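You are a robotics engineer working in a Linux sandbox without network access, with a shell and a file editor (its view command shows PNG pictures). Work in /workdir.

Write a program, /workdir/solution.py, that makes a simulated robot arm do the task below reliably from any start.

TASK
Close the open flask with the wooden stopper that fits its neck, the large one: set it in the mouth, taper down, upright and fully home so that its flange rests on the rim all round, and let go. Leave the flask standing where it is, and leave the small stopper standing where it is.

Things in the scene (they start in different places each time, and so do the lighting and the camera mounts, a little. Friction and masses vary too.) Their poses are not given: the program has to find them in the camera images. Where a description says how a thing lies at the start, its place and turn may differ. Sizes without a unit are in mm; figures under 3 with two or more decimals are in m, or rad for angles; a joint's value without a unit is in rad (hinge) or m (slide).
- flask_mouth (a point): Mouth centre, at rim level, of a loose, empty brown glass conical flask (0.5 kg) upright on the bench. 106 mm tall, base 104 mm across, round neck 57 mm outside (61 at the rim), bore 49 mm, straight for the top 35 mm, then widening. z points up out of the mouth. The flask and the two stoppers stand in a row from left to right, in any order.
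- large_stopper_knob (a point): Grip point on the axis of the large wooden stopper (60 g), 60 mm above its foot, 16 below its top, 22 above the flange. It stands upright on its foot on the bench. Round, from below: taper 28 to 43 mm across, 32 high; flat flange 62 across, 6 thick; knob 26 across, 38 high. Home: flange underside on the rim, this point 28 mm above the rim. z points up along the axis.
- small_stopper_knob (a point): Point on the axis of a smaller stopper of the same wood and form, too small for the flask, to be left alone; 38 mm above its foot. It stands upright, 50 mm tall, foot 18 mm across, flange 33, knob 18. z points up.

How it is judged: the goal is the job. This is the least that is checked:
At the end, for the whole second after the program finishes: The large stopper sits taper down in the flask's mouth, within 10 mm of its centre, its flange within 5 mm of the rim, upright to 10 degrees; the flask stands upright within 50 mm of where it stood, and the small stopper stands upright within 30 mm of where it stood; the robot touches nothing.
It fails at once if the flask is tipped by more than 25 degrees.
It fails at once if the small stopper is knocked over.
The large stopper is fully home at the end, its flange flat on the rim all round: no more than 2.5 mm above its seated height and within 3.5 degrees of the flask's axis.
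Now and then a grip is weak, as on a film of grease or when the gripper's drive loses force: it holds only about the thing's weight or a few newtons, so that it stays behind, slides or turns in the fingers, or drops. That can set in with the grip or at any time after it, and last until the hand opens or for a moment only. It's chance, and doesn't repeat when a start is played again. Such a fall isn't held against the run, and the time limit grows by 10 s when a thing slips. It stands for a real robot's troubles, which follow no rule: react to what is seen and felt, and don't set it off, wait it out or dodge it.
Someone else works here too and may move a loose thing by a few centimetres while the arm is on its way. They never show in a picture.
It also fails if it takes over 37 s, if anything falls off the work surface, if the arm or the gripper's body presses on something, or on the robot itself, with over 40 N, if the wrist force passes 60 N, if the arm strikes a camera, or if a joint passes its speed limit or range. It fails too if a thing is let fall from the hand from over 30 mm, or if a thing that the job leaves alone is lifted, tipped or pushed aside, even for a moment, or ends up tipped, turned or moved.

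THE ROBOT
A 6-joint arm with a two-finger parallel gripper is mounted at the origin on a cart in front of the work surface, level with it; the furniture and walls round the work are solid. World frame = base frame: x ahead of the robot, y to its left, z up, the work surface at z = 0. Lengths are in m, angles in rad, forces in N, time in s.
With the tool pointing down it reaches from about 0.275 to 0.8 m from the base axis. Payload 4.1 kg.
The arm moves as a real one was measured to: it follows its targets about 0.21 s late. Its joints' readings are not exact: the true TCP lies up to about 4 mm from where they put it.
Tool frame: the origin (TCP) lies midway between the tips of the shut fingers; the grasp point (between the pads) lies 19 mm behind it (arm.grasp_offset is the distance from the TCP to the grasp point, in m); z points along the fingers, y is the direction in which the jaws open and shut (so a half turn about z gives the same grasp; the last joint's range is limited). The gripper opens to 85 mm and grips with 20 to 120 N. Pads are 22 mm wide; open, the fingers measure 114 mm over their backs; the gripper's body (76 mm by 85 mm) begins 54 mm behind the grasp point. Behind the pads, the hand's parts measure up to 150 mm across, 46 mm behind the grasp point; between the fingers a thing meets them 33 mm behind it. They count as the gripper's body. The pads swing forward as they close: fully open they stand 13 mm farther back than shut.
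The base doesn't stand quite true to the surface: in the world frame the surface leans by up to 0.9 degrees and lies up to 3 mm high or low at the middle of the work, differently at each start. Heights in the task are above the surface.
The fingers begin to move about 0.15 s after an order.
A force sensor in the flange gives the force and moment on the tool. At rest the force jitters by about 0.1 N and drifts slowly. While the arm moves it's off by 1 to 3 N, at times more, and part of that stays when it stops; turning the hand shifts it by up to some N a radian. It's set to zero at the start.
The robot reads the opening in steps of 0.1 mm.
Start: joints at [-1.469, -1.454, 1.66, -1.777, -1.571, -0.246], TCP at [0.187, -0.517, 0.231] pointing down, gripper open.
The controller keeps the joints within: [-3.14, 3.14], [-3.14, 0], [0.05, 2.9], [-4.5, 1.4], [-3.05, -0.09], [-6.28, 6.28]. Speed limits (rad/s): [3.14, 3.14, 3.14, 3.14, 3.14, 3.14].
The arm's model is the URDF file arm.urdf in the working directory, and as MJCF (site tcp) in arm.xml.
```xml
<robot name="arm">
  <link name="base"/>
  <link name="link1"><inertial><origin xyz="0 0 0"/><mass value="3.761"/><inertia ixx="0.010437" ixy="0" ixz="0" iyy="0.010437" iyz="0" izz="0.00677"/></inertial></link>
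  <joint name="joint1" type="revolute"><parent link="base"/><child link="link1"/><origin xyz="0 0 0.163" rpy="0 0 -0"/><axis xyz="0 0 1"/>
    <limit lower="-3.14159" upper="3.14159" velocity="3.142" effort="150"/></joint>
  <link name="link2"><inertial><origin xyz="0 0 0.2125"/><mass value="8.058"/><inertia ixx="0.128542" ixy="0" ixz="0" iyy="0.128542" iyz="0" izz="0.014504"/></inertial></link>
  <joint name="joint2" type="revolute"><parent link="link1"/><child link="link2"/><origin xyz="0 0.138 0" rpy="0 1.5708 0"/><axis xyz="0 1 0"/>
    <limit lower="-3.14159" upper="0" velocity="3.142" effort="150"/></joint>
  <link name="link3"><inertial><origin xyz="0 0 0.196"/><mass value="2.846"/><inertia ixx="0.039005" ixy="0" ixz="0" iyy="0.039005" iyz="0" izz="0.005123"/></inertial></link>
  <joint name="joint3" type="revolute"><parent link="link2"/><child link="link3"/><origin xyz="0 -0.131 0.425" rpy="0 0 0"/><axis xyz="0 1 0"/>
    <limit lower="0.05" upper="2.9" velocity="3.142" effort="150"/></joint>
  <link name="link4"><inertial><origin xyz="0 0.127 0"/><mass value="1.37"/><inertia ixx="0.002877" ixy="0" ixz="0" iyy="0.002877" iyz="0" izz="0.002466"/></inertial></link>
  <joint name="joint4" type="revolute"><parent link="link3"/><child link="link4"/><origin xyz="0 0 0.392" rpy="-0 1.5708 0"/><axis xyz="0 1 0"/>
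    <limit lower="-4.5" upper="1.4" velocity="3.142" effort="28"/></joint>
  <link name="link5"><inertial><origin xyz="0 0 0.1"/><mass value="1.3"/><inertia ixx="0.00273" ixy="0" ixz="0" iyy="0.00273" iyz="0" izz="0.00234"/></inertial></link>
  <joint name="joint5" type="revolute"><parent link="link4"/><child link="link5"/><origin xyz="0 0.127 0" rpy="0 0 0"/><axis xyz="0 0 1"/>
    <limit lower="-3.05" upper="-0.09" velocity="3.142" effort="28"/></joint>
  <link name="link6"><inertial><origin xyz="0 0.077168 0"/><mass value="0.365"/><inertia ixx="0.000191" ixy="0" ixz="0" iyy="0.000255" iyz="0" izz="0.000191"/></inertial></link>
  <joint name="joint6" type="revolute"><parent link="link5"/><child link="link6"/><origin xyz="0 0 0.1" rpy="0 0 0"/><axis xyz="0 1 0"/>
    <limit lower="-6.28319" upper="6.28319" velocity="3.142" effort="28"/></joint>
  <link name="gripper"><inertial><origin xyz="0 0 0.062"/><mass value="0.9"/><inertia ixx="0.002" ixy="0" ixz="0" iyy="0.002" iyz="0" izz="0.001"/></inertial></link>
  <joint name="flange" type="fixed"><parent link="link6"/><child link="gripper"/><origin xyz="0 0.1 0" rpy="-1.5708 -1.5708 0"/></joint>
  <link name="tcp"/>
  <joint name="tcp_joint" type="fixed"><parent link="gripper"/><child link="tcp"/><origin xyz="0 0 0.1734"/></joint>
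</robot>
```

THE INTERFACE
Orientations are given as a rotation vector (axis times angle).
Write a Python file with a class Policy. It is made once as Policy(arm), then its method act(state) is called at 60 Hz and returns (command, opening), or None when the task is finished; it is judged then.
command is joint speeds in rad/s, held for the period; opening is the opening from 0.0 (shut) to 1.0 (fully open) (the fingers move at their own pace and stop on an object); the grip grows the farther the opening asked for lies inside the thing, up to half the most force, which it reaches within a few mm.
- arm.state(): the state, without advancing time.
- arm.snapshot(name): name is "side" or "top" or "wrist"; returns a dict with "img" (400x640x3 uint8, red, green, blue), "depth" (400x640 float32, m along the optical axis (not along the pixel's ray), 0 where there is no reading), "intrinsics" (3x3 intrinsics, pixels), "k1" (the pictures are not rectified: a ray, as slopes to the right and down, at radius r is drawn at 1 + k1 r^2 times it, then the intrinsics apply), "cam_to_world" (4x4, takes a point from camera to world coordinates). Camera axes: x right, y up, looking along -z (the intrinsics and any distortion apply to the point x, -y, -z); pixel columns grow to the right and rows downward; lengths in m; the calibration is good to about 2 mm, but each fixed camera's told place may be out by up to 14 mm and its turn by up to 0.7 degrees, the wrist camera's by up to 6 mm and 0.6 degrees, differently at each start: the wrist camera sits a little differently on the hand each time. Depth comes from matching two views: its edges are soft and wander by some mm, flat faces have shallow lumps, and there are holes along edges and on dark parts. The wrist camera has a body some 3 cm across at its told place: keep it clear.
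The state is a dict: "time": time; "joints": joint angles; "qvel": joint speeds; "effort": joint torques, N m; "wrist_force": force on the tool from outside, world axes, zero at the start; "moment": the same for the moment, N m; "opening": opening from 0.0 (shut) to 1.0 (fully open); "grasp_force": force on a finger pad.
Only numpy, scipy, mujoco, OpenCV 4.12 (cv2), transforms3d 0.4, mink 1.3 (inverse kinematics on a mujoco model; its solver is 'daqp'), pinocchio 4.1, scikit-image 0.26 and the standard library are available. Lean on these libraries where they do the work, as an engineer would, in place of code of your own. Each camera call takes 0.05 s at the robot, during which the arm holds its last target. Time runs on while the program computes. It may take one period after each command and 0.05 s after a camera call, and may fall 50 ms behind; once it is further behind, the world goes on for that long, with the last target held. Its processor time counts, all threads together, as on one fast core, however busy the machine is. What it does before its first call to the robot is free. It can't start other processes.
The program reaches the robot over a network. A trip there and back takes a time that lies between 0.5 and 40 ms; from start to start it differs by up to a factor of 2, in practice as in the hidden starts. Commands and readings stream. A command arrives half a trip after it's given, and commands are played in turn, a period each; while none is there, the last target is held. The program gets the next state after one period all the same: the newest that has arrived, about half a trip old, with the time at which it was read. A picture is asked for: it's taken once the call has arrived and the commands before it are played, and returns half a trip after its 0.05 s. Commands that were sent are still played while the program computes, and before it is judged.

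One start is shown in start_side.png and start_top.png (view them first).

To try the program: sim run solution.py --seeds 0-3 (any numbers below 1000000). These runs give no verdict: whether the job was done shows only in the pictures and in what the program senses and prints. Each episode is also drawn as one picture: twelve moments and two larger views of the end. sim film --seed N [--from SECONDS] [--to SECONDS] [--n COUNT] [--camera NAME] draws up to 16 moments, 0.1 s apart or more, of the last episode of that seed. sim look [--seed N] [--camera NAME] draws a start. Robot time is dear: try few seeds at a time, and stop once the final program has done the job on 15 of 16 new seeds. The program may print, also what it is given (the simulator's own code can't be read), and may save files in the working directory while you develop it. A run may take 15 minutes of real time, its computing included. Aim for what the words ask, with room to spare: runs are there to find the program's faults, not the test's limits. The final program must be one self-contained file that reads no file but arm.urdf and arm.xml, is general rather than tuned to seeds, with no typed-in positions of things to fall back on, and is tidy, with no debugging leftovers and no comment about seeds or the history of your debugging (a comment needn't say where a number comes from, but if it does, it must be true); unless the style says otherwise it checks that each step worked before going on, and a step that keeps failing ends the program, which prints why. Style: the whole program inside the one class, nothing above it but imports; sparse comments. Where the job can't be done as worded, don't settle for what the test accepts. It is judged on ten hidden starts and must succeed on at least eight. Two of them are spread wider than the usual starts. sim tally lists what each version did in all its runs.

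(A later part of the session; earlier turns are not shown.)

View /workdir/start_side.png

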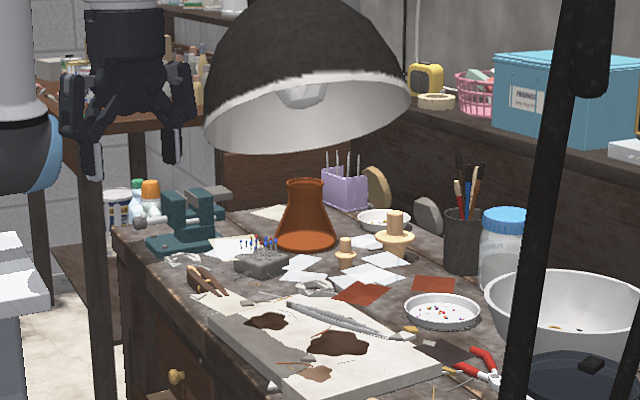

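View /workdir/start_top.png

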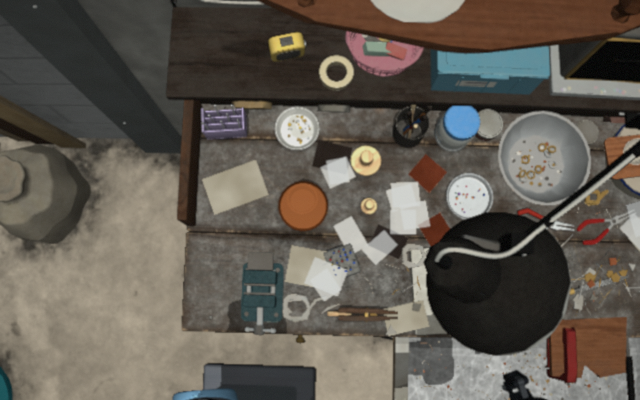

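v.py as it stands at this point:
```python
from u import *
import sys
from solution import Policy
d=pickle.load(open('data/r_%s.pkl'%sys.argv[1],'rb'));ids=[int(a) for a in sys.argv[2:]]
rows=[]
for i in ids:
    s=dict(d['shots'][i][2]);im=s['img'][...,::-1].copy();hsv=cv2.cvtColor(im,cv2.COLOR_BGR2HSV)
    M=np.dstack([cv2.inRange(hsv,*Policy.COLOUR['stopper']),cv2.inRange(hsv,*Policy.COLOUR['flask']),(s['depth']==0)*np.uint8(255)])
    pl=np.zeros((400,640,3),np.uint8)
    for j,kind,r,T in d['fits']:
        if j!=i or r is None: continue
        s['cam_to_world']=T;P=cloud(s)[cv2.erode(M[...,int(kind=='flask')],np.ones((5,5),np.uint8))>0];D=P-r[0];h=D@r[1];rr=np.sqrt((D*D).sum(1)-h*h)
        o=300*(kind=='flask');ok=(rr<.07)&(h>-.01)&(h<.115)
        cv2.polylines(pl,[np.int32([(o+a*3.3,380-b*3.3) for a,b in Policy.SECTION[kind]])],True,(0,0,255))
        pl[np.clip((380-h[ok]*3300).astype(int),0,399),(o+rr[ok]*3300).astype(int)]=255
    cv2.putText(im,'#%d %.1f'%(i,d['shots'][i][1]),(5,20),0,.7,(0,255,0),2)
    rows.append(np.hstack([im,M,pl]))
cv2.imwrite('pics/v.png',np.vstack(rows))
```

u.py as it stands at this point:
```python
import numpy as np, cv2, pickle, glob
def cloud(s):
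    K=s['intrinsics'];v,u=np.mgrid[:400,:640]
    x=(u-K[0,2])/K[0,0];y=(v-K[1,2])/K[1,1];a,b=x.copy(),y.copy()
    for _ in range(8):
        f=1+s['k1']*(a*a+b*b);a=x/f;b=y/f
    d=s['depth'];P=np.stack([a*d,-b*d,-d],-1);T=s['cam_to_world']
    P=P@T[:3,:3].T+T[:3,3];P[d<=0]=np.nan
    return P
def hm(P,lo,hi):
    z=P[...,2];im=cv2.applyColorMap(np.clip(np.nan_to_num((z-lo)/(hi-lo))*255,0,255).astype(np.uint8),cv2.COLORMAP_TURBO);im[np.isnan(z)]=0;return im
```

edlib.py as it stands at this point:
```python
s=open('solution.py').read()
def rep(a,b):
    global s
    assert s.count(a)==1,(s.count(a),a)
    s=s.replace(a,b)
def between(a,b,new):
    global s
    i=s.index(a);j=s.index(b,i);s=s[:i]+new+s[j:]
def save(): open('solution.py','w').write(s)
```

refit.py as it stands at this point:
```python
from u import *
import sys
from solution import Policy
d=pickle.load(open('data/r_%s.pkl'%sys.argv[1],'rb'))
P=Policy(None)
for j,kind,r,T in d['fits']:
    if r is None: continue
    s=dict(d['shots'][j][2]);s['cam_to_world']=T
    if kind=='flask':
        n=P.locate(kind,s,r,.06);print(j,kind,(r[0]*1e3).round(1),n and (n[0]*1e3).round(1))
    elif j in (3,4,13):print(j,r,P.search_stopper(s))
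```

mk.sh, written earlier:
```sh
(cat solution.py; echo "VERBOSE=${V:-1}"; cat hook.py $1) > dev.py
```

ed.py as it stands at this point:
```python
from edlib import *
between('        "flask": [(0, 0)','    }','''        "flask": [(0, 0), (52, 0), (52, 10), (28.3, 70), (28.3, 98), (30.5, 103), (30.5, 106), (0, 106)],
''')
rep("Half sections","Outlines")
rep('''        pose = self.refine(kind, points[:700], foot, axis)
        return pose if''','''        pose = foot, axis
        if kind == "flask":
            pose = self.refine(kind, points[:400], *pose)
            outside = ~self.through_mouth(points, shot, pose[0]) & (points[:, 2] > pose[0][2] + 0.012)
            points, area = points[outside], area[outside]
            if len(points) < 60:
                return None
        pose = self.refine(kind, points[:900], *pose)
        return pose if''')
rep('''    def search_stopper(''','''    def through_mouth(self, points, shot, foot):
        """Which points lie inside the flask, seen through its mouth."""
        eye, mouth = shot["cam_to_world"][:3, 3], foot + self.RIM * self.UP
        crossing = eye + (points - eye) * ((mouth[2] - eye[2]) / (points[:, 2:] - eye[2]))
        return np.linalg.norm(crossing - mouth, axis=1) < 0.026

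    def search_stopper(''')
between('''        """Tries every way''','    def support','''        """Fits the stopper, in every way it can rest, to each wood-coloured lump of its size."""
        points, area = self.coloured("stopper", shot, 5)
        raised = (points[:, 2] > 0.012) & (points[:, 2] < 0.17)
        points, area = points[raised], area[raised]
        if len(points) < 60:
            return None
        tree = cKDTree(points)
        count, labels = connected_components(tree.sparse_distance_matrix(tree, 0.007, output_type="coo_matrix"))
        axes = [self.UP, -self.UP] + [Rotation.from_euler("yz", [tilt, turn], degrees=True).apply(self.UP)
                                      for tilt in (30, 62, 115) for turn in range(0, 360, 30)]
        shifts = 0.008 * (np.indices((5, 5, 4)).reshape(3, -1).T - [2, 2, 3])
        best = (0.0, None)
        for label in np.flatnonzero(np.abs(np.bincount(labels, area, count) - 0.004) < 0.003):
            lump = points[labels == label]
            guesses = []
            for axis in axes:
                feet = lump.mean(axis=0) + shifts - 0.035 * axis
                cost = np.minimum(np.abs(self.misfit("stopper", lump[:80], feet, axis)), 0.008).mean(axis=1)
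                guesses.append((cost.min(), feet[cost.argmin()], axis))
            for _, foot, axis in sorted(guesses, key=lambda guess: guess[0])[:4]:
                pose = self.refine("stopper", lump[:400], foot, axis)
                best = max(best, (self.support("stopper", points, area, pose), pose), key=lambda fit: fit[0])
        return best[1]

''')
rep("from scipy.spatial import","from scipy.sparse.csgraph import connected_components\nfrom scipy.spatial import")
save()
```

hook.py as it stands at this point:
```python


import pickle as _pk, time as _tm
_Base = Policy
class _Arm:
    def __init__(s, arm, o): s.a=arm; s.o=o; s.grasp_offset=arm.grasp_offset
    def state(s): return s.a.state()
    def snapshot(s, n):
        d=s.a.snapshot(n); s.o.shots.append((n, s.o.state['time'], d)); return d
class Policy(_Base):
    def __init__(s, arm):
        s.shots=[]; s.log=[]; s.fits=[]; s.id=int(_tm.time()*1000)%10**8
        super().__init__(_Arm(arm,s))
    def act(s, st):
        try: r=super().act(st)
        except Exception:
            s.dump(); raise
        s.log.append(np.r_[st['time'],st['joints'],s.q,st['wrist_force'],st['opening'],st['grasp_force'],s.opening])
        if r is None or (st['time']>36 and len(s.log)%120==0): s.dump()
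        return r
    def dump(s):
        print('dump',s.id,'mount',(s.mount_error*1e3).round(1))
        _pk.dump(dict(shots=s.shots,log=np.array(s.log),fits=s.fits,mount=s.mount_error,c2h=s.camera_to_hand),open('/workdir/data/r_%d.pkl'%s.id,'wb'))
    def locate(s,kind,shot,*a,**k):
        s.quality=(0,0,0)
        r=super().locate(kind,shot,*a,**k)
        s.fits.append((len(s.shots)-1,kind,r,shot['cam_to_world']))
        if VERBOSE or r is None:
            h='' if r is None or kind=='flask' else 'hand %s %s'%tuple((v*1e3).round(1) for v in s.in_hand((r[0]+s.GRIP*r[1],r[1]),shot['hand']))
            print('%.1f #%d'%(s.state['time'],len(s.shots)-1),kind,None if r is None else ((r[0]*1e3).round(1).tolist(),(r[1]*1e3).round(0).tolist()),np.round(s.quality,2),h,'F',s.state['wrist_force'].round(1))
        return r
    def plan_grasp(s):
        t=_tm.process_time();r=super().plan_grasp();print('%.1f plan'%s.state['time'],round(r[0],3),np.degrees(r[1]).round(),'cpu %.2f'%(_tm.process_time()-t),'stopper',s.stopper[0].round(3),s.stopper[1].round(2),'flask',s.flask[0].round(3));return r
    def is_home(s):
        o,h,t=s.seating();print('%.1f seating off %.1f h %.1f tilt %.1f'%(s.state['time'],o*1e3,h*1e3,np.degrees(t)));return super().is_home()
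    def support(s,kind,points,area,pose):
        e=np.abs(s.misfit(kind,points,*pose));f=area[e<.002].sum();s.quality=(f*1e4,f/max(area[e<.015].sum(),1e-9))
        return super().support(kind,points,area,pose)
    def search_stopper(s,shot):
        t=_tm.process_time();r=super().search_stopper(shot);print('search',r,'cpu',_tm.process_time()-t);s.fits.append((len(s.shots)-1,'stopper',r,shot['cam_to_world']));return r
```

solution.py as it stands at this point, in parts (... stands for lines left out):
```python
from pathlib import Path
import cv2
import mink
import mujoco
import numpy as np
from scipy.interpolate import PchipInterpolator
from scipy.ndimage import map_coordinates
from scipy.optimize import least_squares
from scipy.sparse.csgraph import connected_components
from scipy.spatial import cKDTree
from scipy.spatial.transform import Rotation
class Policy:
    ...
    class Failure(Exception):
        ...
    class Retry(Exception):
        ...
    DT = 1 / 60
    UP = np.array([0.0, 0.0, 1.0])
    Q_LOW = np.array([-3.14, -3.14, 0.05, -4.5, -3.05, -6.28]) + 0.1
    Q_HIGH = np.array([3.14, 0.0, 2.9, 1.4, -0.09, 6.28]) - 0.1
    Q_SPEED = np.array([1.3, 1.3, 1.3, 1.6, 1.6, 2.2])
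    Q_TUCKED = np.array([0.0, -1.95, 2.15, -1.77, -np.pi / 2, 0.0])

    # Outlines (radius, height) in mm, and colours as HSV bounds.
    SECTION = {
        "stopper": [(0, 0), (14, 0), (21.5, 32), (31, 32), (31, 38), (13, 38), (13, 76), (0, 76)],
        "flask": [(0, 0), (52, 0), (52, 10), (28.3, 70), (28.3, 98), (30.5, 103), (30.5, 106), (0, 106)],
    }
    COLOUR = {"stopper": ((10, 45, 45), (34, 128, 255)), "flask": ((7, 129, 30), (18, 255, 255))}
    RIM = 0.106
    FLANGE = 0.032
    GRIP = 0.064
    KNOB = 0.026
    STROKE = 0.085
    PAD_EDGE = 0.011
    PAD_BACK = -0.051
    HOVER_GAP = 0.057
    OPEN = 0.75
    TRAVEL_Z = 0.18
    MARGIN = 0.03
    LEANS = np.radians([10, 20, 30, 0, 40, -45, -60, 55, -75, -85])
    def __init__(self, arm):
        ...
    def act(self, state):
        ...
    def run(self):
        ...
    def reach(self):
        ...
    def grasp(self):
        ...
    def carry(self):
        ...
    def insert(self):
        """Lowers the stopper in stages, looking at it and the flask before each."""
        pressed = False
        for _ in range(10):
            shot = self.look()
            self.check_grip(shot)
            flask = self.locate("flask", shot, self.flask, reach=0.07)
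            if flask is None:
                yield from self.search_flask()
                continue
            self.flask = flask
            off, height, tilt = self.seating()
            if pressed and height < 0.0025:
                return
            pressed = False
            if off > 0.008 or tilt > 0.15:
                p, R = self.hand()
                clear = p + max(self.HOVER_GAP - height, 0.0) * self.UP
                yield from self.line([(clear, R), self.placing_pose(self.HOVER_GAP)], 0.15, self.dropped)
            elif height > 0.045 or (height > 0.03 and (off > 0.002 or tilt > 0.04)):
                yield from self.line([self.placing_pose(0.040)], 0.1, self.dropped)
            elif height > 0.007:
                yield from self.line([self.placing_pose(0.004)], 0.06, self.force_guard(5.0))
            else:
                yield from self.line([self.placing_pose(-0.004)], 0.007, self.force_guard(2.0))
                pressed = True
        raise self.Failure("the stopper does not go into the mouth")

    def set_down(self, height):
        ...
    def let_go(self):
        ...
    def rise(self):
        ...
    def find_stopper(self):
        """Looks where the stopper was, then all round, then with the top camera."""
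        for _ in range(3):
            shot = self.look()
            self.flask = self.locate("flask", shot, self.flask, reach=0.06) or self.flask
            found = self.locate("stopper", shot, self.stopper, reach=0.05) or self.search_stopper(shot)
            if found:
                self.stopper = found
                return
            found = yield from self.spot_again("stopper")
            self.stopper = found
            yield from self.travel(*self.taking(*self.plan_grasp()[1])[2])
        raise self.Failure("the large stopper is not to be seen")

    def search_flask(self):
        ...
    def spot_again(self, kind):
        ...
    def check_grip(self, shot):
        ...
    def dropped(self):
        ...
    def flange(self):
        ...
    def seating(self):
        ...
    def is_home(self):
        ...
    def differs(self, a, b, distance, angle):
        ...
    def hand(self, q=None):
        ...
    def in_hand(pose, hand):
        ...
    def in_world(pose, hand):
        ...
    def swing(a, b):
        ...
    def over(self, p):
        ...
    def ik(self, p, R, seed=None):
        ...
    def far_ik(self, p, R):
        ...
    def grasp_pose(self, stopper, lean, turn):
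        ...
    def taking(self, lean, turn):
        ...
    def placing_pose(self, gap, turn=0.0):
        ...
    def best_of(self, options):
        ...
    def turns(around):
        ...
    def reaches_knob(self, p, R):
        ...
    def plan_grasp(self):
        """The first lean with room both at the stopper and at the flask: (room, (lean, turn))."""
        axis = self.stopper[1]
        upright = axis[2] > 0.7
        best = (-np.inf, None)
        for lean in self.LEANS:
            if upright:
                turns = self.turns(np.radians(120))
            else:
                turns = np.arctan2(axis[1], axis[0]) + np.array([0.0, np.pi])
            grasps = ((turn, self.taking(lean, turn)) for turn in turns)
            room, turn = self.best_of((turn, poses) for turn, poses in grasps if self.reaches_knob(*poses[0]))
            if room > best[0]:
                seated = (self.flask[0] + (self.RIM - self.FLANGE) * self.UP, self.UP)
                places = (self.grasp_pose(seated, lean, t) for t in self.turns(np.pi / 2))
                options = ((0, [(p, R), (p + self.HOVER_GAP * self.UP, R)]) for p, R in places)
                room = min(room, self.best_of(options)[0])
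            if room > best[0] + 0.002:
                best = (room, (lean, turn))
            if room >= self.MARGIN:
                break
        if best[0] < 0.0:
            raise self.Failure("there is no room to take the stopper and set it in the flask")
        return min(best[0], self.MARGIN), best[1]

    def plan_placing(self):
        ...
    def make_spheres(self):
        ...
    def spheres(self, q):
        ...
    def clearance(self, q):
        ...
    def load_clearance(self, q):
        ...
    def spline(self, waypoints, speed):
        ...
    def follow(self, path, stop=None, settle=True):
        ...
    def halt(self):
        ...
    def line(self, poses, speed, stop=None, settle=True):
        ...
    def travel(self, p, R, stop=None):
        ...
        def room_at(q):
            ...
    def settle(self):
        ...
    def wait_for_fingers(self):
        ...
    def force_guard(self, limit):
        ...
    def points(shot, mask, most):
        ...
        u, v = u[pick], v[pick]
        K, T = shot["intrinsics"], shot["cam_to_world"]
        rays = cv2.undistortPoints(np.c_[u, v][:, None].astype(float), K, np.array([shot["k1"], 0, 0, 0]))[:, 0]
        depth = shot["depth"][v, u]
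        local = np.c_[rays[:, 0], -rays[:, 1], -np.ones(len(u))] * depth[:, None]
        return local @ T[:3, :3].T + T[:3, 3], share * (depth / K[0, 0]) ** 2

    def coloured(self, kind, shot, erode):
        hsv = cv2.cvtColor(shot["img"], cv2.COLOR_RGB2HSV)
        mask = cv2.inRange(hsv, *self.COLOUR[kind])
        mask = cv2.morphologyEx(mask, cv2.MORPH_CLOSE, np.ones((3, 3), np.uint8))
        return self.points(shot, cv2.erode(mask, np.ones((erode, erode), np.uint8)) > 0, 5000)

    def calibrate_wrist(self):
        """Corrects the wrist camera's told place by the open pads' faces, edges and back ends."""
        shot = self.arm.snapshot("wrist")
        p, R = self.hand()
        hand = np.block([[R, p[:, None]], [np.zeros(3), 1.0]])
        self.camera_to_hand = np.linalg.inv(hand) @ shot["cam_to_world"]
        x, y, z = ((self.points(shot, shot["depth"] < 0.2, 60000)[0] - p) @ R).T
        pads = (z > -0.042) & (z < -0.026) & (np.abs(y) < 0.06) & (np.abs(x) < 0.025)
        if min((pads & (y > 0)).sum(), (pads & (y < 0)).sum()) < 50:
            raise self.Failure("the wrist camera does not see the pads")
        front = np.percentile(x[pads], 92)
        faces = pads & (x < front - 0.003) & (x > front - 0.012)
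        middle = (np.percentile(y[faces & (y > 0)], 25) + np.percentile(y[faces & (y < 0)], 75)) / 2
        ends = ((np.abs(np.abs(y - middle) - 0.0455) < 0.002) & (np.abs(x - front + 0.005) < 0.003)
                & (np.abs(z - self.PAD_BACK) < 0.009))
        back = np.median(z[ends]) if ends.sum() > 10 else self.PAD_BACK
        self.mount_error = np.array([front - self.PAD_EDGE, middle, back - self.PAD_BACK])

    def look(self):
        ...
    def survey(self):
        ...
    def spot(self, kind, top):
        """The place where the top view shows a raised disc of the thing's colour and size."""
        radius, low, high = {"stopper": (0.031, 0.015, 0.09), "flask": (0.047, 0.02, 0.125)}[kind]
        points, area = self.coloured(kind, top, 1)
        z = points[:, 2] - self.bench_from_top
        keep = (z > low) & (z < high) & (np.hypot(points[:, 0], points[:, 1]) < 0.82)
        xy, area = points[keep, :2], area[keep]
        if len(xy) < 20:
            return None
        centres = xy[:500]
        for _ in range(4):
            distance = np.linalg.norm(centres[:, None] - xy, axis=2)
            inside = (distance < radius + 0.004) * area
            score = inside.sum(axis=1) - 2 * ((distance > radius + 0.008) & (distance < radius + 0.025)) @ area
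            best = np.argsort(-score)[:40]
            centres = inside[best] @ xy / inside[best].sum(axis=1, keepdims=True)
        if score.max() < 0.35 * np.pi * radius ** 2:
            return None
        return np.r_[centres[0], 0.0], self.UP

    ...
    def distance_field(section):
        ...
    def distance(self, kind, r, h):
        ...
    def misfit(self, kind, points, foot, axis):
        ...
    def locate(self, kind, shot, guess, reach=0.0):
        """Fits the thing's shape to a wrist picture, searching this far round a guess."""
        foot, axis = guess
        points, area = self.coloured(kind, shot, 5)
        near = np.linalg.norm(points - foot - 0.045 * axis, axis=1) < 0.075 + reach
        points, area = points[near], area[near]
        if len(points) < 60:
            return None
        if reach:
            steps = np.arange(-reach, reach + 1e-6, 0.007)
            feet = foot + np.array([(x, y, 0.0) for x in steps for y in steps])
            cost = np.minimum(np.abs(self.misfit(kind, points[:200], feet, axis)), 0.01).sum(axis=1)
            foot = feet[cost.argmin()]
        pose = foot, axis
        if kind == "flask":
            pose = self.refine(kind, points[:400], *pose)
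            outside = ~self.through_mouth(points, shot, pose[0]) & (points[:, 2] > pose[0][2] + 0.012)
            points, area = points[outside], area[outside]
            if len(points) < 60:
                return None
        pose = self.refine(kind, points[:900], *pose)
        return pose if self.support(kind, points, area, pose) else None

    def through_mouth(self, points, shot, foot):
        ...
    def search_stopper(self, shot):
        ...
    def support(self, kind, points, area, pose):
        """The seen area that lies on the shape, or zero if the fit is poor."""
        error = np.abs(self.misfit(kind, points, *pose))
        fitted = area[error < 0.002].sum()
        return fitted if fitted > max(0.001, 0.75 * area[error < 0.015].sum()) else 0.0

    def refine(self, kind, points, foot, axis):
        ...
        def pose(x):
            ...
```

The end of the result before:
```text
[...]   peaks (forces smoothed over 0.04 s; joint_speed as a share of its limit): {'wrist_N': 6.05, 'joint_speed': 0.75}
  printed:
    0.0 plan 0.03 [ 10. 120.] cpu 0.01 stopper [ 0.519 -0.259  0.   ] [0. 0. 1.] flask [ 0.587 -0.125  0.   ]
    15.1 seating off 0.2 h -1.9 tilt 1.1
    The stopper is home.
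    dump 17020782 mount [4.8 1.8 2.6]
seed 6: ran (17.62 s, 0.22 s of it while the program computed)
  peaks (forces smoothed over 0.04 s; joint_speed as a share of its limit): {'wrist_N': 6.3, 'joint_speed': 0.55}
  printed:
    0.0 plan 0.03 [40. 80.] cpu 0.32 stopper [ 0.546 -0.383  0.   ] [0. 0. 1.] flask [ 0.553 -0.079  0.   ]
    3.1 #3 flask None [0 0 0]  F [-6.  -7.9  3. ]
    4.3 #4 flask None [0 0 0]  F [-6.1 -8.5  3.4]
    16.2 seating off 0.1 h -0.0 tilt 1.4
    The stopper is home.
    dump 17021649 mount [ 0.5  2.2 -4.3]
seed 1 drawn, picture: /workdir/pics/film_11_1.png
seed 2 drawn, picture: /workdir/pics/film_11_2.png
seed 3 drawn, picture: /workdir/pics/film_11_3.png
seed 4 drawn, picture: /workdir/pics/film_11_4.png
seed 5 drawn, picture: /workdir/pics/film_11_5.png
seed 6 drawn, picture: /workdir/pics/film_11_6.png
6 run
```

```bash
cd /workdir; python3 v.py 16983905 3 5 6
```

View /workdir/pics/v.png

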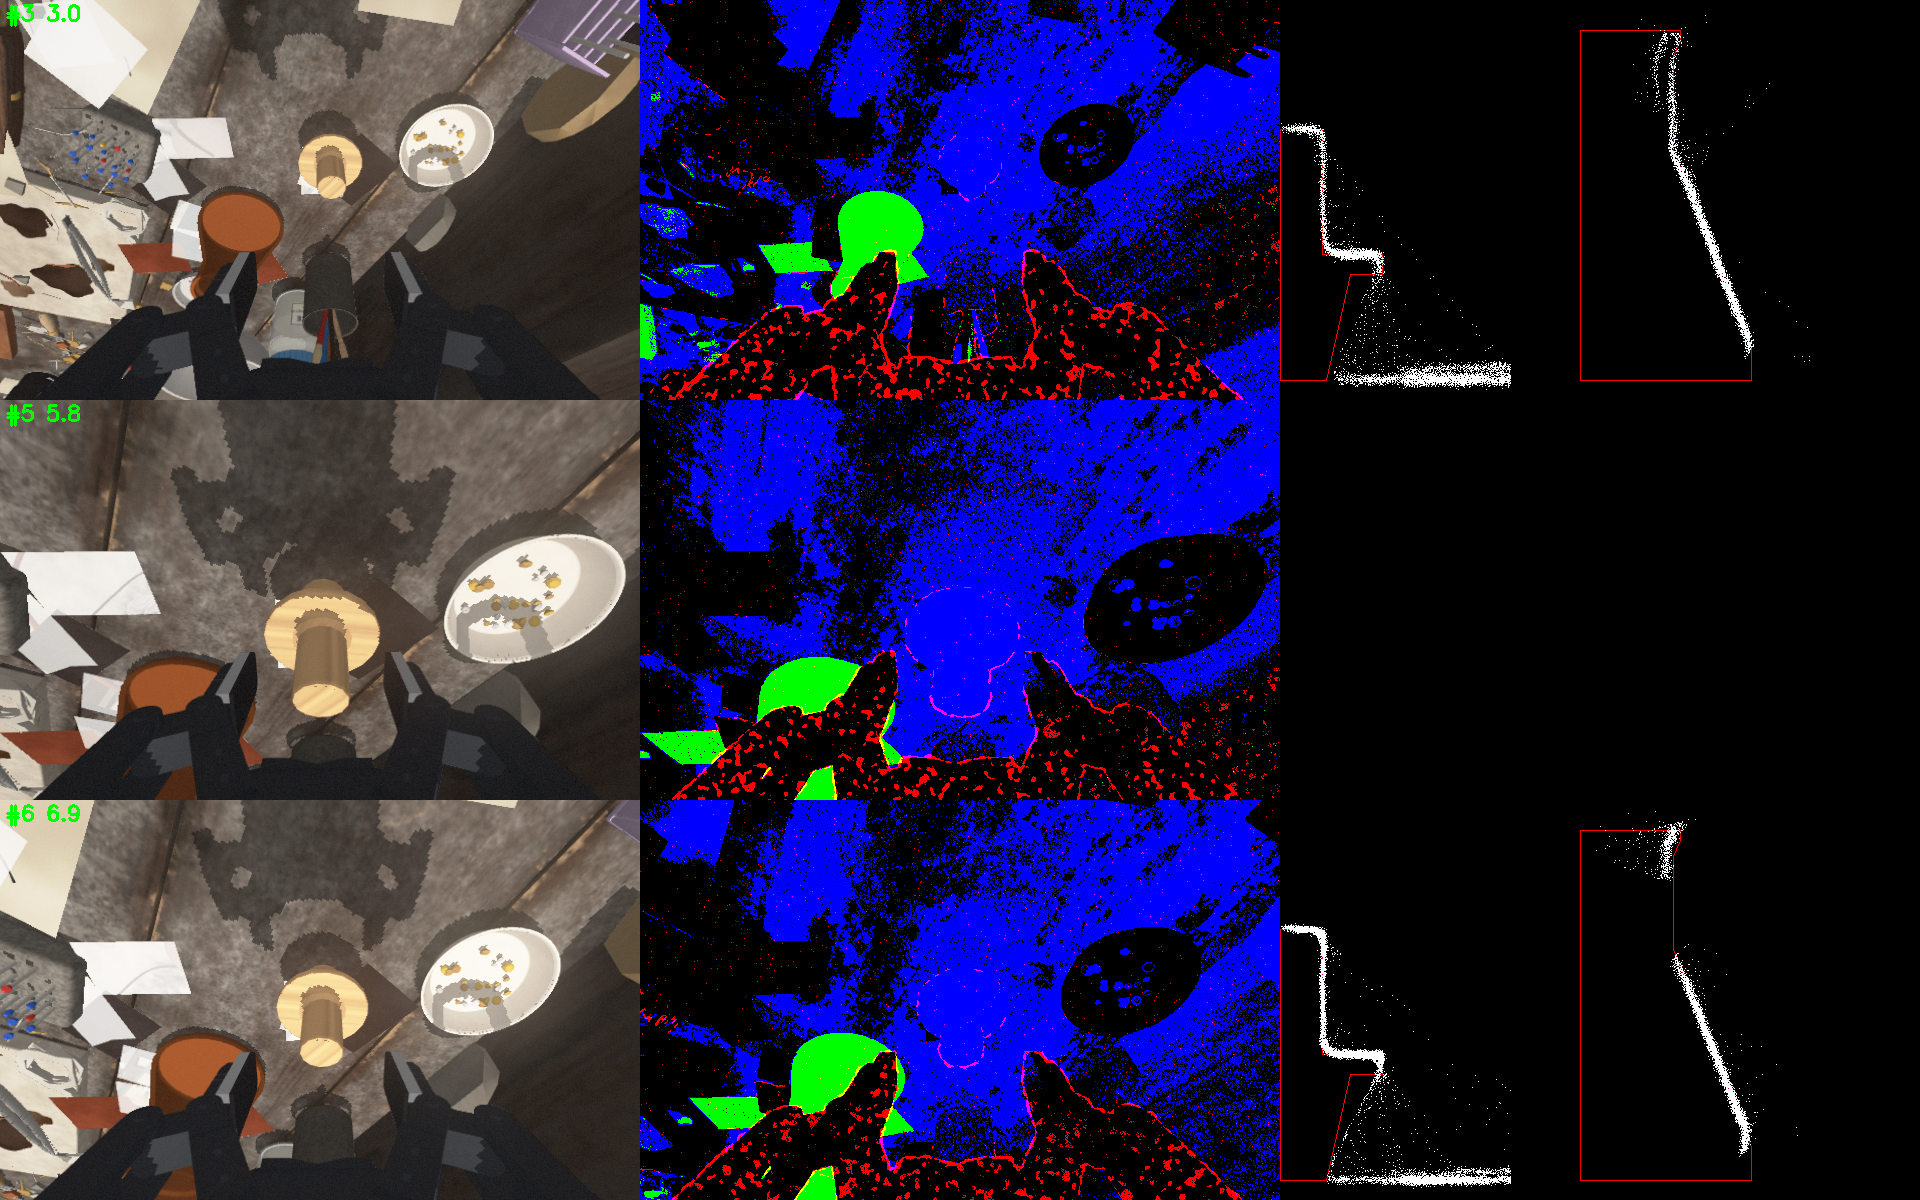

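```bash
cd /workdir; cat > col.py <<'E'
from u import *
for f in sorted(glob.glob('data/r_*')):
    d=pickle.load(open(f,'rb'));print(f)
    seen=set()
    for j,kind,r,T in d['fits']:
        if r is None or (kind,j>6) in seen: continue
        seen.add((kind,j>6))
        s=dict(d['shots'][j][2]);s['cam_to_world']=T;hsv=cv2.cvtColor(s['img'],cv2.COLOR_RGB2HSV);P=cloud(s)
        D=P-r[0];h=D@r[1];rr=np.sqrt(np.maximum((D*D).sum(-1)-h*h,0))
        on=(rr<.026)&(h>.036)&(h<.041)&(rr>.016) if kind=='stopper' else (rr<.05)&(rr>.03)&(h>.03)&(h<.06)
        b=abs(P[...,2])<.006
        if on.sum():print('  ',j,kind,np.percentile(hsv[on],[5,50,95],axis=0).T.astype(int).tolist(),'bench',np.percentile(hsv[b],[50,90],axis=0).T.astype(int).tolist())
E
python3 col.py
```

```text
data/r_16609225.pkl
   3 stopper [[13, 14, 16], [90, 95, 99], [119, 129, 141]] bench [[14, 21], [30, 54], [96, 128]]
   7 stopper [[13, 14, 16], [90, 95, 100], [115, 125, 136]] bench [[14, 21], [31, 55], [69, 116]]
   9 flask [[11, 11, 12], [167, 177, 182], [93, 183, 187]] bench [[14, 19], [31, 56], [124, 150]]
data/r_16983608.pkl
   3 flask [[11, 11, 12], [171, 182, 190], [65, 153, 156]] bench [[16, 24], [36, 60], [107, 207]]
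   3 stopper [[15, 17, 18], [94, 98, 103], [121, 125, 132]] bench [[16, 24], [36, 60], [107, 207]]
   7 stopper [[15, 17, 18], [94, 99, 104], [114, 118, 124]] bench [[16, 21], [36, 62], [97, 120]]
   9 flask [[11, 12, 12], [154, 161, 174], [123, 183, 192]] bench [[16, 24], [36, 63], [106, 212]]
data/r_16983776.pkl
   3 flask [[10, 11, 11], [158, 179, 183], [91, 187, 189]] bench [[14, 21], [35, 52], [128, 218]]
   3 stopper [[15, 16, 21], [81, 99, 103], [152, 172, 249]] bench [[14, 21], [35, 52], [128, 218]]
   7 stopper [[15, 15, 16], [96, 99, 102], [168, 182, 219]] bench [[14, 22], [34, 56], [129, 234]]
   9 flask [[10, 11, 11], [158, 164, 171], [142, 195, 200]] bench [[14, 19], [35, 56], [122, 196]]
data/r_16983879.pkl
   3 stopper [[16, 22, 25], [59, 77, 105], [140, 252, 254]] bench [[16, 23], [32, 52], [137, 245]]
   7 stopper [[15, 16, 23], [73, 101, 106], [135, 148, 253]] bench [[15, 23], [34, 48], [117, 237]]
   9 flask [[11, 11, 12], [170, 178, 183], [105, 196, 208]] bench [[14, 18], [37, 60], [140, 165]]
data/r_16983905.pkl
   3 flask [[10, 11, 12], [169, 183, 189], [82, 160, 164]] bench [[14, 18], [48, 68], [112, 143]]
   3 stopper [[16, 19, 21], [94, 101, 110], [153, 242, 248]] bench [[14, 18], [48, 68], [112, 143]]
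   7 flask [[10, 11, 12], [170, 184, 194], [83, 112, 182]] bench [[14, 17], [47, 70], [118, 152]]
   7 stopper [[15, 22, 23], [79, 88, 111], [170, 251, 253]] bench [[14, 17], [47, 70], [118, 152]]
data/r_17020782.pkl
   3 flask [[10, 11, 12], [172, 180, 196], [46, 183, 189]] bench [[15, 21], [42, 78], [119, 211]]
   3 stopper [[16, 22, 27], [60, 80, 104], [150, 250, 250]] bench [[15, 21], [42, 78], [119, 211]]
   7 stopper [[16, 17, 18], [99, 103, 106], [142, 151, 166]] bench [[15, 19], [40, 64], [111, 144]]
   9 flask [[11, 11, 12], [159, 165, 179], [122, 216, 221]] bench [[15, 22], [41, 63], [127, 210]]
data/r_17021649.pkl
   3 stopper [[16, 22, 23], [66, 72, 100], [189, 252, 253]] bench [[15, 24], [33, 77], [117, 152]]
   7 stopper [[15, 16, 21], [80, 98, 102], [156, 178, 249]] bench [[15, 21], [33, 58], [103, 131]]
   9 flask [[11, 11, 12], [173, 179, 188], [89, 186, 191]] bench [[15, 23], [33, 61], [125, 205]]
```

```bash
cd /workdir; cat > ed.py <<'E'
from edlib import *
between('    COLOUR =','    RIM =','''    COLOUR = {
        "stopper": [((10, 68, 40), (34, 132, 255)), ((17, 42, 232), (34, 132, 255))],
        "flask": [((7, 133, 25), (20, 255, 255))],
    }
''')
between('    def coloured(','    def calibrate_wrist','''    def colour_mask(self, kind, shot):
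        hsv = cv2.cvtColor(shot["img"], cv2.COLOR_RGB2HSV)
        mask = np.max([cv2.inRange(hsv, *bounds) for bounds in self.COLOUR[kind]], axis=0)
        return cv2.morphologyEx(mask, cv2.MORPH_CLOSE, np.ones((3, 3), np.uint8))

    def coloured(self, kind, shot):
        """Points of the thing's colour in a wrist picture, off the bench and away from edges."""
        inner = cv2.erode(self.colour_mask(kind, shot), np.ones((5, 5), np.uint8)) > 0
        step = cv2.morphologyEx(shot["depth"], cv2.MORPH_GRADIENT, np.ones((3, 3), np.uint8))
        points, area = self.points(shot, inner & (step < 0.04 * shot["depth"]), 10000)
        raised = (points[:, 2] > 0.014) & (points[:, 2] < 0.3)
        return points[raised], area[raised]

''')
rep("self.coloured(kind, top, 1)","self.points(top, self.colour_mask(kind, top) > 0, 20000)")
rep("self.coloured(kind, shot, 5)","self.coloured(kind, shot)")
rep('''self.coloured("stopper", shot, 5)
        raised = (points[:, 2] > 0.012) & (points[:, 2] < 0.17)
        points, area = points[raised], area[raised]
''','''self.coloured("stopper", shot)
''')
rep(" & (points[:, 2] > pose[0][2] + 0.012)","")
rep("0.75 * area[error < 0.015].sum()","0.7 * area[error < 0.01].sum()")
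rep("self.flask, reach=0.07","self.flask, reach=0.084")
rep("self.flask, reach=0.06","self.flask, reach=0.07")
rep("self.stopper, reach=0.05","self.stopper, reach=0.056")
rep("room > best[0] + 0.002","room > best[0] + 0.004")
save()
E
python3 ed.py; sed -i 's/area\[e<.015\]/area[e<.01]/' hook.py
sed -i "s/cv2.inRange(hsv,\*Policy.COLOUR\['\([a-z]*\)'\])/Policy.colour_mask(Policy,'\1',s)/g" v.py
cat > refit.py <<'E'
from u import *
import sys,time
from solution import Policy
class Q(Policy):
    def support(s,kind,points,area,pose):
        e=np.abs(s.misfit(kind,points,*pose));f=area[e<.002].sum();s.quality=(round(f*1e4),round(f/max(area[e<.01].sum(),1e-9),2))
        return super().support(kind,points,area,pose)
P=Q(None)
for f in sorted(glob.glob('data/r_*')):
    d=pickle.load(open(f,'rb'));o=[];last={}
    top=d['shots'][1][2];z=P.points(top,top['depth']<2.2,60000)[0][:,2];P.bench_from_top=np.percentile(z[abs(z)<.03],35)
    sp={k:P.spot(k,top) for k in('flask','stopper')}
    for j,kind,r,T in d['fits']:
        if r is None: continue
        s=dict(d['shots'][j][2]);s['cam_to_world']=T
        if kind not in last:last[kind]=1;print(f,kind,'top err',((sp[kind][0]-r[0])*1e3).round())
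        n=P.locate(kind,s,(r[0]+[.02,-.02,0],r[1]),.056);o.append('%d%s %s %.2f d%.1f'%(j,kind[0],*P.quality,-1 if n is None else np.linalg.norm(n[0]-r[0])*1e3))
    print(' | '.join(o))
E
python3 refit.py
```

```text
data/r_16609225.pkl stopper top err [12. -1. -3.]
data/r_16609225.pkl flask top err [-3. -4. -5.]
3s 20 0.99 d1.2 | 4s 20 1.00 d0.3 | 5s 20 1.00 d0.1 | 6s 18 1.00 d0.4 | 7s 19 1.00 d0.3 | 8s 19 1.00 d0.1 | 9s 18 1.00 d0.1 | 9f 40 0.99 d0.5 | 10s 18 1.00 d0.2 | 10f 42 1.00 d0.3 | 11s 18 1.00 d0.4 | 12s 18 1.00 d0.3 | 13f 42 1.00 d1.7 | 13s 20 1.00 d0.3 | 14f 33 1.00 d1.1 | 14s 20 1.00 d0.2 | 15f 34 1.00 d1.4 | 15s 19 1.00 d0.4 | 16s 20 1.00 d0.2 | 17s 17 1.00 d0.1 | 18s 18 1.00 d0.1 | 19s 18 1.00 d0.3 | 20s 18 1.00 d0.4 | 20f 34 0.99 d0.5 | 21s 18 1.00 d0.2 | 21f 35 1.00 d0.4 | 22s 18 1.00 d0.2 | 23s 18 1.00 d0.1 | 24f 35 1.00 d1.5 | 24s 19 1.00 d0.1
data/r_16983608.pkl flask top err [ -9. -13.   5.]
data/r_16983608.pkl stopper top err [ 14. -33.   5.]
3f 50 0.99 d0.3 | 3s 20 0.99 d0.6 | 4f 29 0.99 d0.1 | 4s 20 1.00 d0.4 | 5s 20 1.00 d0.3 | 6s 18 1.00 d0.1 | 7s 17 1.00 d0.2 | 8s 17 1.00 d0.2 | 9s 17 1.00 d0.1 | 9f 33 1.00 d0.1 | 10s 17 1.00 d0.3 | 10f 32 1.00 d0.1 | 11s 18 1.00 d0.1 | 11f 33 1.00 d0.2 | 12s 17 1.00 d0.4 | 12f 32 1.00 d0.1 | 13f 32 1.00 d0.3 | 13s 20 1.00 d0.3
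data/r_16983776.pkl flask top err [-18.  11.  -5.]
data/r_16983776.pkl stopper top err [-8.  7.  1.]
3f 26 0.99 d1.0 | 3s 19 1.00 d0.7 | 4s 20 1.00 d0.3 | 5s 21 1.00 d0.3 | 6s 18 1.00 d0.4 | 7s 17 1.00 d0.4 | 8s 17 1.00 d0.3 | 9s 17 1.00 d0.2 | 9f 32 0.99 d0.3 | 10s 17 1.00 d0.2 | 10f 34 1.00 d0.1 | 11s 17 1.00 d0.2 | 11f 34 1.00 d0.3 | 12s 17 1.00 d0.1 | 12f 34 1.00 d0.1 | 13f 33 1.00 d0.2 | 13s 20 1.00 d0.2
data/r_16983879.pkl stopper top err [-6.  7.  1.]
data/r_16983879.pkl flask top err [-4.  0.  3.]
3s 21 1.00 d0.8 | 4s 18 1.00 d0.2 | 5s 18 1.00 d0.2 | 6s 18 1.00 d0.4 | 7s 20 1.00 d0.1 | 8s 20 1.00 d0.3 | 9s 20 1.00 d0.3 | 9f 50 1.00 d0.1 | 10s 20 1.00 d0.1 | 10f 50 1.00 d0.1 | 11s 17 1.00 d0.1 | 11f 50 1.00 d0.2 | 12s 16 1.00 d0.2 | 12f 50 1.00 d0.1 | 13f 50 1.00 d0.2 | 13s 18 1.00 d0.2
data/r_16983905.pkl flask top err [-16.  32.   1.]
data/r_16983905.pkl stopper top err [-10.  19.   3.]
3f 48 0.99 d0.1 | 3s 20 0.99 d0.3 | 4f 23 0.99 d1.5 | 4s 20 1.00 d0.4 | 6f 23 0.99 d1.0 | 6s 20 1.00 d0.4 | 7f 30 1.00 d0.5 | 7s 19 1.00 d0.3 | 9f 29 0.99 d0.2 | 9s 20 1.00 d0.5 | 10f 30 1.00 d0.7 | 10s 19 1.00 d0.3 | 12f 30 0.99 d0.2 | 12s 19 1.00 d0.1 | 13f 30 0.99 d0.1 | 13s 19 1.00 d0.1 | 15f 30 0.99 d0.2 | 15s 19 1.00 d0.9 | 16f 29 0.99 d0.2 | 16s 19 1.00 d0.7 | 18f 31 1.00 d0.3 | 18s 19 1.00 d0.1
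data/r_17020782.pkl flask top err [-6. -4.  2.]
data/r_17020782.pkl stopper top err [-1. -4.  4.]
3f 52 0.99 d0.0 | 3s 19 0.99 d0.4 | 4f 54 0.99 d0.1 | 4s 20 1.00 d0.5 | 5s 20 1.00 d0.1 | 6s 17 1.00 d0.3 | 7s 17 1.00 d0.2 | 8s 17 1.00 d0.2 | 9s 17 1.00 d0.2 | 9f 34 0.99 d0.8 | 10s 17 1.00 d0.3 | 10f 33 1.00 d0.3 | 11s 17 1.00 d0.0 | 11f 34 1.00 d0.1 | 12s 17 1.00 d0.3 | 12f 33 1.00 d0.1 | 13f 33 1.00 d0.3 | 13s 20 1.00 d0.3
data/r_17021649.pkl stopper top err [ 2. -5. -1.]
data/r_17021649.pkl flask top err [-12. -16.  -1.]
3s 21 1.00 d0.1 | 4s 17 1.00 d0.1 | 5s 16 1.00 d0.3 | 6s 17 1.00 d0.2 | 7s 17 1.00 d0.1 | 8s 19 1.00 d0.1 | 9s 19 1.00 d0.2 | 9f 32 0.99 d0.1 | 10s 19 1.00 d0.1 | 10f 44 0.99 d0.1 | 11s 20 1.00 d0.2 | 11f 50 1.00 d0.2 | 12s 17 1.00 d0.1 | 12f 53 1.00 d0.0 | 13s 17 1.00 d0.1 | 13f 52 1.00 d0.3 | 14f 53 1.00 d0.1 | 14s 17 1.00 d0.2
```

```bash
cd /workdir; cat > ed.py <<'E'
from edlib import *
rep('''                options = ((0, [(p, R), (p + self.HOVER_GAP * self.UP, R)]) for p, R in places)
''','''                options = ((0, [(p + shift, R) for shift in about]) for p, R in places)
''')
rep('''        upright = axis[2] > 0.7
''','''        upright = axis[2] > 0.7
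        about = [(0, 0, 0), *((x, y, self.HOVER_GAP) for x in (-0.012, 0.012) for y in (-0.015, 0.015))]
''')
rep('''                clear = p + max(self.HOVER_GAP - height, 0.0) * self.UP
                yield from self.line([(clear, R), self.placing_pose(self.HOVER_GAP)], 0.15, self.dropped)
''','''                if height < self.HOVER_GAP - 0.008:
                    yield from self.line([(p + (self.HOVER_GAP - height) * self.UP, R)], 0.15, self.dropped)
                yield from self.travel(*self.plan_placing(), self.dropped)
''')
rep('(0.047, 0.02, 0.125)','(0.04, 0.042, 0.135)')
rep('0.35 * np.pi * radius ** 2','0.001')
rep('''        if score.max() <''','''        self.sc = score.max()
        if score.max() <''')
save()
E
python3 ed.py; sed -i "s/sp={k:P.spot(k,top) for k in('flask','stopper')}/sp={k:(P.spot(k,top),print(k,P.sc))[0] for k in('flask','stopper')}/" refit.py; python3 refit.py | grep -v '|'
```

```text
flask 0.001069954589621802
stopper 0.002820251157403224
data/r_16609225.pkl stopper top err [12. -1. -3.]
data/r_16609225.pkl flask top err [-8. -5. -5.]
flask 0.002505534346089493
stopper 0.0028690035448363576
data/r_16983608.pkl flask top err [ -5. -15.   5.]
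data/r_16983608.pkl stopper top err [ 14. -33.   5.]
flask 0.0022582513713953005
stopper 0.0025184332245745725
data/r_16983776.pkl flask top err [-18.  12.  -5.]
data/r_16983776.pkl stopper top err [-8.  7.  1.]
flask 0.0016121325922358477
stopper 0.0027807318933955644
data/r_16983879.pkl stopper top err [-6.  7.  1.]
data/r_16983879.pkl flask top err [-5. -1.  3.]
flask 0.0023224284219237655
stopper 0.0026867760865691964
data/r_16983905.pkl flask top err [-13.  33.   1.]
data/r_16983905.pkl stopper top err [-10.  19.   3.]
flask 0.002989968189143608
stopper 0.002897651417216418
data/r_17020782.pkl flask top err [-5. -2.  2.]
data/r_17020782.pkl stopper top err [-1. -4.  4.]
flask 0.0009063737063156002
stopper 0.0027077375557869963
data/r_17021649.pkl stopper top err [ 2. -5. -1.]
Traceback (most recent call last):
  File "/workdir/refit.py", line 16, in <module>
    if kind not in last:last[kind]=1;print(f,kind,'top err',((sp[kind][0]-r[0])*1e3).round())
                                                              ~~~~~~~~^^^
TypeError: 'NoneType' object is not subscriptable
```

```bash
cd /workdir; sed -i 's/(0.04, 0.042, 0.135)/(0.05, 0.02, 0.135)/' solution.py; python3 refit.py | grep -v '|'; sed -i '/self.sc = /d' solution.py; sed -i "s/(P.spot(k,top),print(k,P.sc))\[0\]/P.spot(k,top)/" refit.py; sed -i 's/if VERBOSE or r is None/if VERBOSE or (r is None and (kind=="stopper" or s.held))/' hook.py; V=0 sh mk.sh; sim run dev.py --seeds 7-14
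```

```text
flask 0.004302716339056631
stopper 0.002820251157403224
data/r_16609225.pkl stopper top err [12. -1. -3.]
data/r_16609225.pkl flask top err [-2. -4. -5.]
flask 0.004573376692797597
stopper 0.0028690035448363576
data/r_16983608.pkl flask top err [ -8. -13.   5.]
data/r_16983608.pkl stopper top err [ 14. -33.   5.]
flask 0.0047055985081185196
stopper 0.0025184332245745725
data/r_16983776.pkl flask top err [-17.  11.  -5.]
data/r_16983776.pkl stopper top err [-8.  7.  1.]
flask 0.004402438425547602
stopper 0.0027807318933955644
data/r_16983879.pkl stopper top err [-6.  7.  1.]
data/r_16983879.pkl flask top err [-2. -0.  3.]
flask 0.004248388250725529
stopper 0.0026867760865691964
data/r_16983905.pkl flask top err [-16.  32.   1.]
data/r_16983905.pkl stopper top err [-10.  19.   3.]
flask 0.005245534763819371
stopper 0.002897651417216418
data/r_17020782.pkl flask top err [-6. -4.  2.]
data/r_17020782.pkl stopper top err [-1. -4.  4.]
flask 0.004362589855945355
stopper 0.0027077375557869963
data/r_17021649.pkl stopper top err [ 2. -5. -1.]
data/r_17021649.pkl flask top err [-11. -15.  -1.]
seed 7: stopped at 37.00 s: out of time (37.0 s, 0.28 s of it while the program computed)
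  peaks (forces smoothed over 0.04 s; joint_speed as a share of its limit): {'wrist_N': 2.79, 'joint_speed': 0.67}
  printed:
    0.0 plan 0.03 [-45. -40.] cpu 0.39 stopper [ 0.609 -0.353  0.   ] [0. 0. 1.] flask [ 0.581 -0.188  0.   ]
    10.2 #9 flask None [0 0 0]  F [-2.4  2.1 -1.9]
    14.1 #11 flask None [0 0 0]  F [-2.6  2.5 -1.9]
    18.1 #13 flask None [0 0 0]  F [-2.9  2.6 -1.8]
    22.1 #15 flask None [0 0 0]  F [-2.7  2.2 -2.1]
    26.1 #17 flask None [0 0 0]  F [-2.8  2.3 -1.9]
    30.1 #19 flask None [0 0 0]  F [-3.2  2.2 -1.7]
    34.0 #21 flask None [0 0 0]  F [-3.1  2.1 -1.7]
    dump 17196540 mount [ 0.5 -1.3 -1.1]
seed 8: ran (17.41 s, 0.36 s of it while the program computed)
  peaks (forces smoothed over 0.04 s; joint_speed as a share of its limit): {'wrist_N': 5.02, 'joint_speed': 0.58}; upsets: ['large_stopper was moved 16 mm at 3.2 s']
  printed:
    0.0 plan 0.03 [40. 40.] cpu 0.36 stopper [ 0.529 -0.108  0.   ] [0. 0. 1.] flask [ 0.555 -0.353  0.   ]
    16.0 seating off 0.2 h 0.5 tilt 0.4
    The stopper is home.
    dump 17195881 mount [-1.  -1.9 -1.1]
seed 9: ran (16.59 s, 0.12 s of it while the program computed)
  peaks (forces smoothed over 0.04 s; joint_speed as a share of its limit): {'wrist_N': 6.68, 'joint_speed': 0.78}; upsets: ['large_stopper was moved 22 mm at 2.7 s']
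  printed:
    0.0 plan 0.03 [ 20. 140.] cpu 0.07 stopper [ 0.661 -0.249  0.   ] [0. 0. 1.] flask [ 0.503 -0.219  0.   ]
    15.2 seating off 0.1 h -1.4 tilt 1.1
    The stopper is home.
    dump 17195884 mount [ 0.5  2.8 -1.5]
seed 10: ran (16.55 s, 0.26 s of it while the program computed)
  peaks (forces smoothed over 0.04 s; joint_speed as a share of its limit): {'wrist_N': 5.35, 'joint_speed': 0.69}
  printed:
    0.0 plan 0.03 [ 20. 120.] cpu 0.12 stopper [ 0.521 -0.213  0.   ] [0. 0. 1.] flask [ 0.632 -0.229  0.   ]
    15.1 seating off 0.5 h -1.9 tilt 1.2
    The stopper is home.
    dump 17196289 mount [-2.6 -3.3  2.6]
seed 11: ran (16.94 s, 0.38 s of it while the program computed)
  peaks (forces smoothed over 0.04 s; joint_speed as a share of its limit): {'wrist_N': 6.52, 'joint_speed': 0.59}
  printed:
    0.0 plan 0.03 [ 10. 140.] cpu 0.02 stopper [ 0.536 -0.072  0.   ] [0. 0. 1.] flask [ 0.521 -0.245  0.   ]
    3.0 #3 stopper None [11.74  0.63]  F [-1.5  4.9  0.2]
    search (array([ 0.55310366, -0.0704513 , -0.00542148]), array([-0.00246903, -0.00369122,  0.99999014])) cpu 0.4373208430000002
    15.5 seating off 0.4 h -0.8 tilt 0.5
    The stopper is home.
    dump 17236823 mount [-4.2  1.9  1.7]
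seed 12: ran (16.67 s, 0.16 s of it while the program computed)
  peaks (forces smoothed over 0.04 s; joint_speed as a share of its limit): {'wrist_N': 5.03, 'joint_speed': 0.64}
  printed:
    0.0 plan 0.03 [ 20. 140.] cpu 0.11 stopper [ 0.648 -0.256  0.   ] [0. 0. 1.] flask [ 0.534 -0.254  0.   ]
    15.3 seating off 0.1 h 0.5 tilt 0.5
    The stopper is home.
    dump 17237209 mount [ 2.7  0.2 -3.8]
seed 13: ran (17.3 s, 0.17 s of it while the program computed)
  peaks (forces smoothed over 0.04 s; joint_speed as a share of its limit): {'wrist_N': 5.88, 'joint_speed': 0.69}; upsets: ['large_stopper was moved 32 mm at 2.4 s']
  printed:
    0.0 plan 0.03 [ 20. 120.] cpu 0.06 stopper [ 0.638 -0.267  0.   ] [0. 0. 1.] flask [ 0.602 -0.129  0.   ]
    15.9 seating off 0.2 h -1.9 tilt 1.0
    The stopper is home.
    dump 17237561 mount [ 0.5  3.2 -3.1]
seed 14: ran (18.5 s, 0.17 s of it while the program computed)
  peaks (forces smoothed over 0.04 s; joint_speed as a share of its limit): {'wrist_N': 16.8, 'joint_speed': 0.75}
  printed:
    0.0 plan 0.03 [ 20. 140.] cpu 0.06 stopper [ 0.468 -0.161  0.   ] [0. 0. 1.] flask [ 0.6   -0.253  0.   ]
    17.1 seating off 1.2 h -0.2 tilt 0.5
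    The stopper is home.
    dump 17271215 mount [-2.3  1.8 -1. ]
seed 7 drawn, picture: /workdir/pics/film_19_7.png
seed 8 drawn, picture: /workdir/pics/film_19_8.png
seed 9 drawn, picture: /workdir/pics/film_19_9.png
seed 10 drawn, picture: /workdir/pics/film_19_10.png
seed 11 drawn, picture: /workdir/pics/film_19_11.png
seed 12 drawn, picture: /workdir/pics/film_19_12.png
seed 13 drawn, picture: /workdir/pics/film_19_13.png
seed 14 drawn, picture: /workdir/pics/film_19_14.png
8 run
```

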